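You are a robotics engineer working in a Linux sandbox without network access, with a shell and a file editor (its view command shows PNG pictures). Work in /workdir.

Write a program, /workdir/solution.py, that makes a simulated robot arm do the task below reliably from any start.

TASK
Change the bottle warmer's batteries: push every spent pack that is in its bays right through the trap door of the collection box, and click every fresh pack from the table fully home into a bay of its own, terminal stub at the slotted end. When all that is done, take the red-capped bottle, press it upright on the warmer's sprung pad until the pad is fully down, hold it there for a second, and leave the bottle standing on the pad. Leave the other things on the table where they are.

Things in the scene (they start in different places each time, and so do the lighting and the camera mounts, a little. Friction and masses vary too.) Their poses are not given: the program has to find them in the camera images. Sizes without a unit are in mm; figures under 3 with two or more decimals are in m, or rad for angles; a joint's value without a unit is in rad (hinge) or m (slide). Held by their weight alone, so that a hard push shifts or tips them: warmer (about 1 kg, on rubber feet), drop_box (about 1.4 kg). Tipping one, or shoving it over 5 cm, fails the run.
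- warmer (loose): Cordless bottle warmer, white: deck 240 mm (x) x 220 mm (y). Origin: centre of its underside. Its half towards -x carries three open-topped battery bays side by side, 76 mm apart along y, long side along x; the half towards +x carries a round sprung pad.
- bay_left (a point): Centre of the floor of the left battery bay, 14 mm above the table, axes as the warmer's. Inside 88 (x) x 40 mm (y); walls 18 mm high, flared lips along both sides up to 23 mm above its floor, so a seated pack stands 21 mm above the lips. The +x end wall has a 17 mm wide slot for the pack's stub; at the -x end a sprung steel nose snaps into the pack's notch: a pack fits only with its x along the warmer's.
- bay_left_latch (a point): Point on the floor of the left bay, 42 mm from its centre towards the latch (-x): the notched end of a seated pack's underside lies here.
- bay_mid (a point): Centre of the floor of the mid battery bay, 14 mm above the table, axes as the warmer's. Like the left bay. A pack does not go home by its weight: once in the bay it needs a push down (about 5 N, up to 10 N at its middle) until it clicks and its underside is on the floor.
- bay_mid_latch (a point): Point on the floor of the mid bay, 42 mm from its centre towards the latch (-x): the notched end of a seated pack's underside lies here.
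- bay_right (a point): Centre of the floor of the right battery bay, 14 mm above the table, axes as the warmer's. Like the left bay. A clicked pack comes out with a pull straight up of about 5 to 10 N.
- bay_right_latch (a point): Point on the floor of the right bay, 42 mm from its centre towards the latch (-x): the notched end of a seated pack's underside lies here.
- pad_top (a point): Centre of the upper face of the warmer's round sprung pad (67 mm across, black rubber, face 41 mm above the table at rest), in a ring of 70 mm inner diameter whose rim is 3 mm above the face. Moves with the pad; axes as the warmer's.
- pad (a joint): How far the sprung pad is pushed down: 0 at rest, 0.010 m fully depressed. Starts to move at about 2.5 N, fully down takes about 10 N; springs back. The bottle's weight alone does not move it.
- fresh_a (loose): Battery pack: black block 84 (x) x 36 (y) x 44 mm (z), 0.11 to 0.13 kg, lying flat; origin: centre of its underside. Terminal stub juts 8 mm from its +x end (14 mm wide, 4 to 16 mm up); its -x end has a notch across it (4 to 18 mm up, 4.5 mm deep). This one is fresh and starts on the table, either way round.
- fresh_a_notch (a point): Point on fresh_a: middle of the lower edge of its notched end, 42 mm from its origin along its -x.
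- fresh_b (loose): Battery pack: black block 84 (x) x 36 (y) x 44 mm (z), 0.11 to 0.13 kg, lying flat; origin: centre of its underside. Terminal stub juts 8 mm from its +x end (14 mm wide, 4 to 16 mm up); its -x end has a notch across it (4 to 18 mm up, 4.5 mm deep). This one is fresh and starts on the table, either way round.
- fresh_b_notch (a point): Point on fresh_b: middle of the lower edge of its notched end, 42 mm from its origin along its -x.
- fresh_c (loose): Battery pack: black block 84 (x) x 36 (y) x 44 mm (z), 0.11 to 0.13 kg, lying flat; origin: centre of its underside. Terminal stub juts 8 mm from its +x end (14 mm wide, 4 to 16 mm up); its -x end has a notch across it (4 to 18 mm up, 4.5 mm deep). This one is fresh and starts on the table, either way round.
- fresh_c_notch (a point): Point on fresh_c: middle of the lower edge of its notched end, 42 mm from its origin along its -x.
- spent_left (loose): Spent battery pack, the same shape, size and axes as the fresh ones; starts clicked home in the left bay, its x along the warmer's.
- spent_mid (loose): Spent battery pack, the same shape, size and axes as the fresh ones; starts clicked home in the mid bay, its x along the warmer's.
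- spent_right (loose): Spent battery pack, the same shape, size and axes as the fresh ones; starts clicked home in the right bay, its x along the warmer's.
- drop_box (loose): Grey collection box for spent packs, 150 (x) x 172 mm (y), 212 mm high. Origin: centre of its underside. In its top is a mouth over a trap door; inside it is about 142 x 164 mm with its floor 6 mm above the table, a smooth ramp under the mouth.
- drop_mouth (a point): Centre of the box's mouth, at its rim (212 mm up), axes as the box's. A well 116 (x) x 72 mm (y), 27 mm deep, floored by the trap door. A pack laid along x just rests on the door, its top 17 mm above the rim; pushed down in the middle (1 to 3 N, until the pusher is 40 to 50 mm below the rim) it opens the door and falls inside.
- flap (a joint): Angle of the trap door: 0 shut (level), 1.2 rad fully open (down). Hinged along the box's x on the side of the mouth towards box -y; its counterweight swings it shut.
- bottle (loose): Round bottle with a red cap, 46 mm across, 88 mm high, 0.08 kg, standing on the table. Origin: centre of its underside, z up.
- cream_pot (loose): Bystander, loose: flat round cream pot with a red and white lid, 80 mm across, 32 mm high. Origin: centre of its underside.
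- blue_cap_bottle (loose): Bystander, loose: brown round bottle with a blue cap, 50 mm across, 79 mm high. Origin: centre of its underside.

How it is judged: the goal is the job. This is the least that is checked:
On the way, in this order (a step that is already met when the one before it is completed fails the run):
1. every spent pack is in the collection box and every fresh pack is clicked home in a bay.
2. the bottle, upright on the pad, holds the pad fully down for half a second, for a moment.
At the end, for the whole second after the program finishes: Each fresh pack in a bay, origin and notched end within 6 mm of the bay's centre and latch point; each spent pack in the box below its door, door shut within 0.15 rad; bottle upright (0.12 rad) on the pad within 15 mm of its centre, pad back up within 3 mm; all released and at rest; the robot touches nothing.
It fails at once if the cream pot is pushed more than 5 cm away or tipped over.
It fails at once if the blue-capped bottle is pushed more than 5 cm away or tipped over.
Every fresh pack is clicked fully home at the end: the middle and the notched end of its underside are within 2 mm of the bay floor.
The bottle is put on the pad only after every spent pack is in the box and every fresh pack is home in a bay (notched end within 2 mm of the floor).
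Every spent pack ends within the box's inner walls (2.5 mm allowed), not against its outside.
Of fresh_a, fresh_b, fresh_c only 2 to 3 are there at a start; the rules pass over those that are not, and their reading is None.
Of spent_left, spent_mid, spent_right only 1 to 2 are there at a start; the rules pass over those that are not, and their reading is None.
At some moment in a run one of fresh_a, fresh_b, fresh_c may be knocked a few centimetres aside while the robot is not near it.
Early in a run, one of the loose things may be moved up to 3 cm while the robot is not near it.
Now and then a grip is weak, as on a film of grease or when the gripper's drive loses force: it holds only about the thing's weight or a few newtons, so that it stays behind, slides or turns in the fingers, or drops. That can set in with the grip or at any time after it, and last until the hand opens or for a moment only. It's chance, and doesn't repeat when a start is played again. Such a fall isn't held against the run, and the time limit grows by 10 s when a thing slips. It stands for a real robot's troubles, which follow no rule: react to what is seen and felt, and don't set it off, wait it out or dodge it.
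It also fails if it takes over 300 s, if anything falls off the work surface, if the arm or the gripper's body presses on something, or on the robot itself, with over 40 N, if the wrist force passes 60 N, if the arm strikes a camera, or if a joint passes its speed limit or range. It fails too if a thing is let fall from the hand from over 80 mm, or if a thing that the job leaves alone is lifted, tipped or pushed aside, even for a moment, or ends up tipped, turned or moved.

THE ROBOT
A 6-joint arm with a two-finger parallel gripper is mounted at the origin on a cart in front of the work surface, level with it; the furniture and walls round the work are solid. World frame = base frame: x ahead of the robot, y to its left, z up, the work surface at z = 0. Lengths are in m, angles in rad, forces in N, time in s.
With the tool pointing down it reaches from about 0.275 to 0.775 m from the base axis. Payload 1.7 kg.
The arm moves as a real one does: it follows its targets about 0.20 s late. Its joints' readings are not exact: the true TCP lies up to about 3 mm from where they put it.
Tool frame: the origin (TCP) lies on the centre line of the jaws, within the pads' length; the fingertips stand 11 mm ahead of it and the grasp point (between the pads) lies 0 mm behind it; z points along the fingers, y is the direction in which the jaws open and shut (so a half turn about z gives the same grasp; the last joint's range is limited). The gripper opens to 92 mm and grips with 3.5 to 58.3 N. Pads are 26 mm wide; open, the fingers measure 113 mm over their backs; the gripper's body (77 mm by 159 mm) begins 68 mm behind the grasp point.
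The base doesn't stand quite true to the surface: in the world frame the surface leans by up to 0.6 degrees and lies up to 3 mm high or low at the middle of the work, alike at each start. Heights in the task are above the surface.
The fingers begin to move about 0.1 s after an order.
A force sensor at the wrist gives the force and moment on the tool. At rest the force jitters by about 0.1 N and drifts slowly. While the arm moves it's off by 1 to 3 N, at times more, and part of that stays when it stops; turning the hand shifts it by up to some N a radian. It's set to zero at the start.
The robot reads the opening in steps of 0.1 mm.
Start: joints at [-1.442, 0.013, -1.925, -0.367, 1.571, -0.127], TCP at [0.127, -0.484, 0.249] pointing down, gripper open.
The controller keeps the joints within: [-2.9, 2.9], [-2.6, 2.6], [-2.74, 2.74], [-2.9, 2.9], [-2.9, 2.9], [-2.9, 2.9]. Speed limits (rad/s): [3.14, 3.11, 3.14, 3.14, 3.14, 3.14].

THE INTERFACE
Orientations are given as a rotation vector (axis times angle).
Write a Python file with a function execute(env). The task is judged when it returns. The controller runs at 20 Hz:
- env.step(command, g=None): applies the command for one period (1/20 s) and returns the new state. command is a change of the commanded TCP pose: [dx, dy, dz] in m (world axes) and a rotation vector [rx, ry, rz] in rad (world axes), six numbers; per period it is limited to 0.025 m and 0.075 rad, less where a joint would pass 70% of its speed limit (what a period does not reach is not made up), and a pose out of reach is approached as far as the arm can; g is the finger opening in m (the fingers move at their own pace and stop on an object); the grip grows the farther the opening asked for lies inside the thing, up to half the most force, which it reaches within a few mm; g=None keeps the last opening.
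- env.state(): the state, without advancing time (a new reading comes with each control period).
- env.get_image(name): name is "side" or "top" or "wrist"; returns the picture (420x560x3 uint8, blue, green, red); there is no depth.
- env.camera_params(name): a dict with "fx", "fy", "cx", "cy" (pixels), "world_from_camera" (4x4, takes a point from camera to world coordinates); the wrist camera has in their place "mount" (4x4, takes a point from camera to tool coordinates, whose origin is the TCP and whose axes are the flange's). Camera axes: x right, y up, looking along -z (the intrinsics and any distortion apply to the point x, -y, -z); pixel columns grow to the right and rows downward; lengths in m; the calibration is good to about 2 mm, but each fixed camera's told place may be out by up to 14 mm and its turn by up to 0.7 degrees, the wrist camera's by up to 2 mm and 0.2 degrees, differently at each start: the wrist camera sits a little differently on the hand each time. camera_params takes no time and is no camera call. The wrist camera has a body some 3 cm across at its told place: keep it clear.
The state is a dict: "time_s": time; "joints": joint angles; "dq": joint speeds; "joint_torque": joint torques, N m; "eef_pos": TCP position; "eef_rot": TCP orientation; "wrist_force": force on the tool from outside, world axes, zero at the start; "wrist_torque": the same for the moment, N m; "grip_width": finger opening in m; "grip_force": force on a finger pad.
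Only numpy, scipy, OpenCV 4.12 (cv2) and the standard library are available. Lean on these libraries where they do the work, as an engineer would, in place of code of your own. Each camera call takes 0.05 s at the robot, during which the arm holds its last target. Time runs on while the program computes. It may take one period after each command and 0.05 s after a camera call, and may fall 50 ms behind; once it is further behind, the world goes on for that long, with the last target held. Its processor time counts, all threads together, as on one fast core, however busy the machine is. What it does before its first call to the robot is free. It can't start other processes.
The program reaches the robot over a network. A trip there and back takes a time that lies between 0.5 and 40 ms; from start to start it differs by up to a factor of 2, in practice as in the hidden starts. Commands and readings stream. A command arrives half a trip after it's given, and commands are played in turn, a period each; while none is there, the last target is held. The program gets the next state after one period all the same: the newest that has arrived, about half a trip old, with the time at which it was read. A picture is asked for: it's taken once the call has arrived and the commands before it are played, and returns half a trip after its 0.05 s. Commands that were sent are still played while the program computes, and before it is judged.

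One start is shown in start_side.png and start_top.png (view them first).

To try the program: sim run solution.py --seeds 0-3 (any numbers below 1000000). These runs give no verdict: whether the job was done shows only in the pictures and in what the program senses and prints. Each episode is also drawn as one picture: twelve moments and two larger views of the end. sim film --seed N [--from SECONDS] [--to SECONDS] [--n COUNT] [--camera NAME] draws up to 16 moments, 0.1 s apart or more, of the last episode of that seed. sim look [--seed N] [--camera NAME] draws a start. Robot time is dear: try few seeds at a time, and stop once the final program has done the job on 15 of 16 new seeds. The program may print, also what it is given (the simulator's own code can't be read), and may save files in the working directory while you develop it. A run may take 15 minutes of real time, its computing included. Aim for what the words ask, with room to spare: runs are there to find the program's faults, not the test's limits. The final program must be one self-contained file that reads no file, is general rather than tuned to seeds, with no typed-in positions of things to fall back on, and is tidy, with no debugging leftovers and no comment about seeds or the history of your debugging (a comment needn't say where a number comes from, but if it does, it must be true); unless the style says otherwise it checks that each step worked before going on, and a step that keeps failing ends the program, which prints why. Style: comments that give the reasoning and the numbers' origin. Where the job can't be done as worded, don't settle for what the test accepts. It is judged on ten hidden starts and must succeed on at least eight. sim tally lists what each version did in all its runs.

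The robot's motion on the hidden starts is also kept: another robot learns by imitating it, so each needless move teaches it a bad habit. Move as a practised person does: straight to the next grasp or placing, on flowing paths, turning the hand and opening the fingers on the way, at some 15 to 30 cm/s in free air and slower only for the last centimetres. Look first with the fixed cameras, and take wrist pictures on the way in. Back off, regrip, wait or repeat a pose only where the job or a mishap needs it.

View /workdir/start_side.png

View /workdir/start_top.png

```bash
cd /workdir; ls -la; sim --help; sim run --help; sim look --help; sim film --help; nproc; python3 -c "import sys,cv2,scipy,numpy;print(sys.version,cv2.__version__,scipy.__version__,numpy.__version__)"
```

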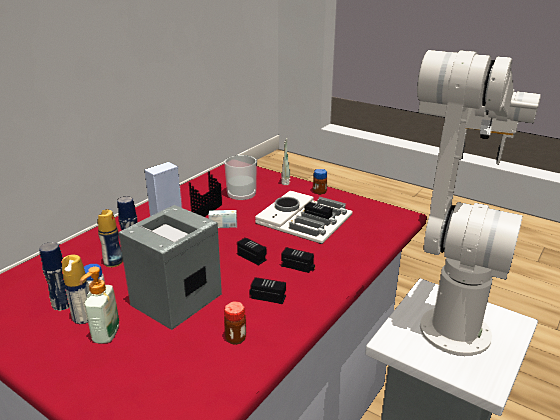

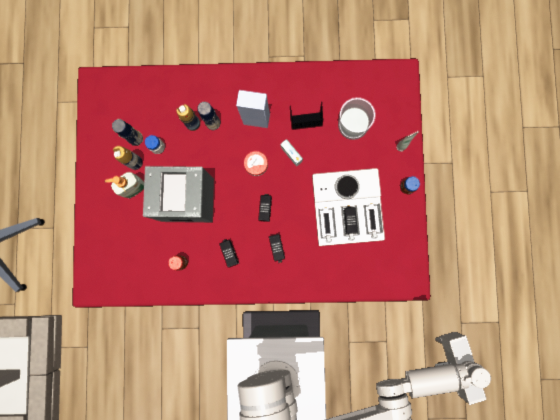

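```text
total 632
drwxr-xr-x  3 agent agent   4096 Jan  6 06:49 .
drwxr-xr-x 23 root  root    4096 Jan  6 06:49 ..
drwxr-xr-x  2 agent agent   4096 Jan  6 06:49 pics
-rw-r--r--  1 agent agent 365798 Jan  1  1970 start_side.png
-rw-r--r--  1 agent agent 264985 Jan  1  1970 start_top.png
usage: sim [-h] {run,look,film,tally} ...

positional arguments:
  {run,look,film,tally}

options:
  -h, --help            show this help message and exit
usage: sim run [-h] [--seeds SEEDS] [--film] program

positional arguments:
  program

options:
  -h, --help     show this help message and exit
  --seeds SEEDS
  --film
usage: sim look [-h] [--seed SEED] [--camera CAMERA]

options:
  -h, --help       show this help message and exit
  --seed SEED
  --camera CAMERA
usage: sim film [-h] [--seed SEED] [--from START] [--to STOP] [--n N]
                [--camera CAMERA]

options:
  -h, --help       show this help message and exit
  --seed SEED
  --from START
  --to STOP
  --n N
  --camera CAMERA
4
3.13.15 (main, Aug  5 2026, 12:25:43) [GCC 15.3.0] 4.12.0 1.16.1 2.3.5
```

```bash
cd /workdir; for s in 0 1 2 3; do sim look --seed $s; done; sim look --seed 0 --camera wrist; ls -la pics; sim tally
```

```text
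picture: /workdir/pics/look_1.png
picture: /workdir/pics/look_2.png
picture: /workdir/pics/look_3.png
picture: /workdir/pics/look_4.png
picture: /workdir/pics/look_5.png
total 1836
drwxr-xr-x 2 agent agent   4096 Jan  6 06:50 .
drwxr-xr-x 3 agent agent   4096 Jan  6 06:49 ..
-rw-r--r-- 1 agent agent 363365 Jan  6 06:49 look_1.png
-rw-r--r-- 1 agent agent 365416 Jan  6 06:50 look_2.png
-rw-r--r-- 1 agent agent 366413 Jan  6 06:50 look_3.png
-rw-r--r-- 1 agent agent 367272 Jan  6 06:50 look_4.png
-rw-r--r-- 1 agent agent 399965 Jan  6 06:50 look_5.png
no runs yet
```

View /workdir/pics/look_1.png

View /workdir/pics/look_2.png

View /workdir/pics/look_5.png

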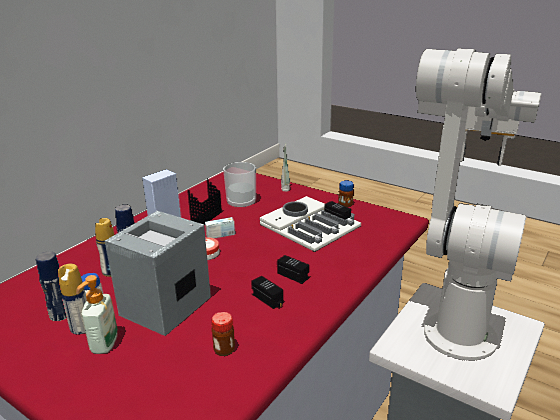

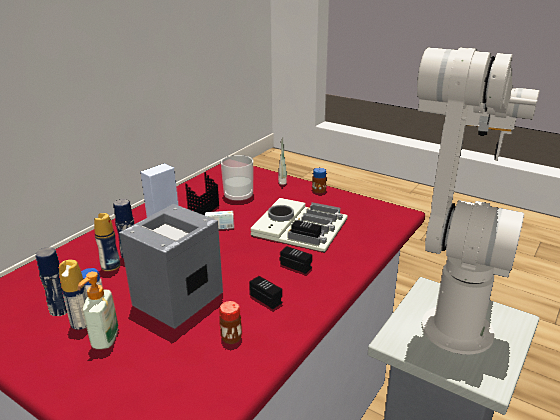

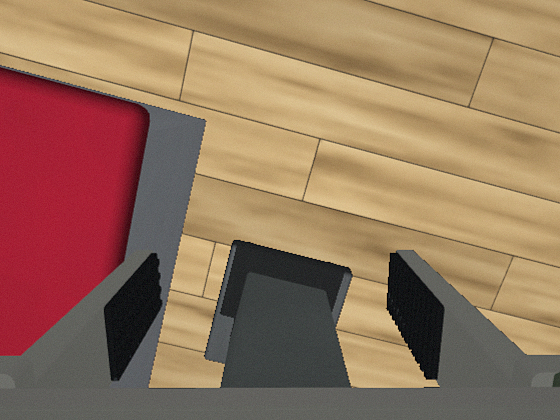

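```bash
cd /workdir; mkdir -p data; cat > probe0.py <<'E'
import numpy as np, cv2, pickle, os, time
def execute(env):
    d={'state':env.state()}
    for c in ('top','side','wrist'):
        d[c]=env.get_image(c); d[c+'_p']=env.camera_params(c)
    np.set_printoptions(precision=4,suppress=True)
    n='/workdir/data/s0_%d.pkl'%(time.time()*1000)
    pickle.dump(d,open(n,'wb'))
    print(n, os.getcwd())
    for k in d:
        if k.endswith('_p') or k=='state': print(k,d[k])
E
time sim run probe0.py --seeds 0-1; ls data
```

```text
seed 0: ran (1.52 s)
  peaks (forces smoothed over 0.04 s; joint_speed as a share of its limit): {'wrist_N': 0.01, 'joint_speed': 0.0}
  printed:
    /workdir/data/s0_1799218261990.pkl /workdir
    state {'time_s': 0.0, 'joints': array([-1.4418,  0.0133, -1.926 , -0.3672,  1.5708, -0.1268]), 'dq': array([ 0.001 , -0.0002, -0.0013, -0.0009, -0.0009,  0.0005]), 'joint_torque': array([  0.0776, -17.4486,  13.0538,  -3.2052,  -0.0094,   0.017 ]), 'eef_pos': array([ 0.1265, -0.4835,  0.249 ]), 'eef_rot': array([-2.4859,  1.9194,  0.0014]), 'wrist_force': array([0., 0., 0.]), 'wrist_torque': array([-0.    , -0.0006,  0.0003]), 'grip_force': 0.0, 'grip_width': 0.09198}
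    top_p {'fx': 497.6730979659714, 'fy': 497.6730979659714, 'cx': 287.65065003135186, 'cy': 208.3127499481197, 'world_from_camera': array([[-0.003 ,  0.9947, -0.1027,  0.4241],
           [-0.9999, -0.0019,  0.0115, -0.0278],
           [ 0.0112,  0.1027,  0.9946,  1.6435],
           [ 0.    ,  0.    ,  0.    ,  1.    ]])}
    side_p {'fx': 522.201766595463, 'fy': 522.201766595463, 'cx': 277.7229068578229, 'cy': 204.60347446897757, 'world_from_camera': array([[-0.8188,  0.2518, -0.5159, -0.2028],
           [-0.574 , -0.3697,  0.7306,  1.0017],
           [-0.0067,  0.8944,  0.4473,  0.785 ],
           [ 0.    ,  0.    ,  0.    ,  1.    ]])}
    wrist_p {'fx': 422.9275038705144, 'fy': 422.9275038705144, 'cx': 276.19561531567643, 'cy': 213.2398195441606, 'mount': array([[ 0.0003,  0.972 ,  0.2351,  0.0662],
           [ 1.    , -0.0001, -0.0007,  0.0009],
           [-0.0006,  0.2351, -0.972 , -0.1504],
           [ 0.    ,  0.    ,  0.    ,  1.    ]])}
seed 1: ran (1.51 s)
  peaks (forces smoothed over 0.04 s; joint_speed as a share of its limit): {'wrist_N': 0.01, 'joint_speed': 0.0}
  printed:
    /workdir/data/s0_1799218262054.pkl /workdir
    state {'time_s': 0.0, 'joints': array([-1.4418,  0.0133, -1.926 , -0.3672,  1.5708, -0.1268]), 'dq': array([ 0.0001,  0.0004, -0.0012, -0.0005,  0.0015,  0.0016]), 'joint_torque': array([  0.0869, -17.5044,  13.0748,  -3.1989,   0.0376,   0.0396]), 'eef_pos': array([ 0.1265, -0.4835,  0.2489]), 'eef_rot': array([-2.4859,  1.9194,  0.0015]), 'wrist_force': array([0., 0., 0.]), 'wrist_torque': array([0.0066, 0.0044, 0.0025]), 'grip_force': 0.0, 'grip_width': 0.09198}
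    top_p {'fx': 497.6730979659714, 'fy': 497.6730979659714, 'cx': 287.65065003135186, 'cy': 208.3127499481197, 'world_from_camera': array([[-0.019 ,  0.9965, -0.082 ,  0.414 ],
           [-0.9998, -0.0182,  0.0103, -0.0355],
           [ 0.0087,  0.0821,  0.9966,  1.6327],
           [ 0.    ,  0.    ,  0.    ,  1.    ]])}
    side_p {'fx': 522.201766595463, 'fy': 522.201766595463, 'cx': 277.7229068578229, 'cy': 204.60347446897757, 'world_from_camera': array([[-0.8293,  0.2574, -0.4959, -0.185 ],
           [-0.5587, -0.3809,  0.7367,  1.0061],
           [ 0.0008,  0.8881,  0.4597,  0.8092],
           [ 0.    ,  0.    ,  0.    ,  1.    ]])}
    wrist_p {'fx': 422.9275038705144, 'fy': 422.9275038705144, 'cx': 276.19561531567643, 'cy': 213.2398195441606, 'mount': array([[ 0.0003,  0.972 ,  0.2351,  0.0662],
           [ 1.    , -0.0001, -0.0007,  0.0009],
           [-0.0006,  0.2351, -0.972 , -0.1504],
           [ 0.    ,  0.    ,  0.    ,  1.    ]])}
2 run
s0_1799218261990.pkl
s0_1799218262054.pkl

real	0m10.561s
user	0m0.056s
sys	0m0.015s
```

```bash
cd /workdir; sed -i '/for k in d:/,$d' probe0.py; sim run probe0.py --seeds 2-17 | grep -A0 pkl | awk '{print $1}' > /tmp/l; i=2; mv data/s0_1799218261990.pkl data/f0.pkl; mv data/s0_1799218262054.pkl data/f1.pkl; for f in $(cat /tmp/l); do mv $f data/f$i.pkl; i=$((i+1)); done; ls data
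cat > /tmp/m.py <<'E'
import pickle,cv2,numpy as np
ims=[]
for i in range(18):
    d=pickle.load(open(f'data/f{i}.pkl','rb'))
    im=cv2.resize(d['top'][50:320,60:450],None,fx=1.5,fy=1.5,interpolation=cv2.INTER_CUBIC)
    cv2.putText(im,str(i),(5,25),0,1,(255,255,255),2); ims.append(im)
for k in range(2):
  cv2.imwrite(f'/tmp/m{k}.png',np.vstack([np.hstack(ims[9*k+3*r:9*k+3*r+3]) for r in range(3)]))
d=pickle.load(open(f'data/f0.pkl','rb'))
cv2.imwrite('/tmp/z.png',cv2.resize(d['top'][120:310,110:440],None,fx=5,fy=5,interpolation=cv2.INTER_CUBIC))
cv2.imwrite('/tmp/z2.png',cv2.resize(d['side'][160:370,80:400],None,fx=5,fy=5,interpolation=cv2.INTER_CUBIC))
E
python3 /tmp/m.py
```

View /tmp/m0.png

View /tmp/m1.png

View /tmp/z.png

View /tmp/z2.png

```text
f0.pkl
f1.pkl
f10.pkl
f12.pkl
f14.pkl
f16.pkl
f18.pkl
f2.pkl
f20.pkl
f22.pkl
f24.pkl
f26.pkl
f28.pkl
f30.pkl
f32.pkl
f4.pkl
f6.pkl
f8.pkl
mv: missing destination file operand after 'data/f3.pkl'
Try 'mv --help' for more information.
mv: missing destination file operand after 'data/f5.pkl'
Try 'mv --help' for more information.
mv: missing destination file operand after 'data/f7.pkl'
Try 'mv --help' for more information.
mv: missing destination file operand after 'data/f9.pkl'
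Try 'mv --help' for more information.
mv: missing destination file operand after 'data/f11.pkl'
Try 'mv --help' for more information.
mv: missing destination file operand after 'data/f13.pkl'
Try 'mv --help' for more information.
mv: missing destination file operand after 'data/f15.pkl'
Try 'mv --help' for more information.
mv: missing destination file operand after 'data/f17.pkl'
Try 'mv --help' for more information.
mv: missing destination file operand after 'data/f19.pkl'
Try 'mv --help' for more information.
mv: missing destination file operand after 'data/f21.pkl'
Try 'mv --help' for more information.
mv: missing destination file operand after 'data/f23.pkl'
Try 'mv --help' for more information.
mv: missing destination file operand after 'data/f25.pkl'
Try 'mv --help' for more information.
mv: missing destination file operand after 'data/f27.pkl'
Try 'mv --help' for more information.
mv: missing destination file operand after 'data/f29.pkl'
Try 'mv --help' for more information.
mv: missing destination file operand after 'data/f31.pkl'
Try 'mv --help' for more information.
Traceback (most recent call last):
  File "/tmp/m.py", line 4, in <module>
    d=pickle.load(open(f'data/f{i}.pkl','rb'))
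                  ~~~~^^^^^^^^^^^^^^^^^^^^^^^
FileNotFoundError: [Errno 2] No such file or directory: 'data/f3.pkl'
```

```text
The path /tmp/m0.png does not exist. Please provide a valid path.
```

```text
The path /tmp/m1.png does not exist. Please provide a valid path.
```

```text
The path /tmp/z.png does not exist. Please provide a valid path.
```

```text
The path /tmp/z2.png does not exist. Please provide a valid path.
```

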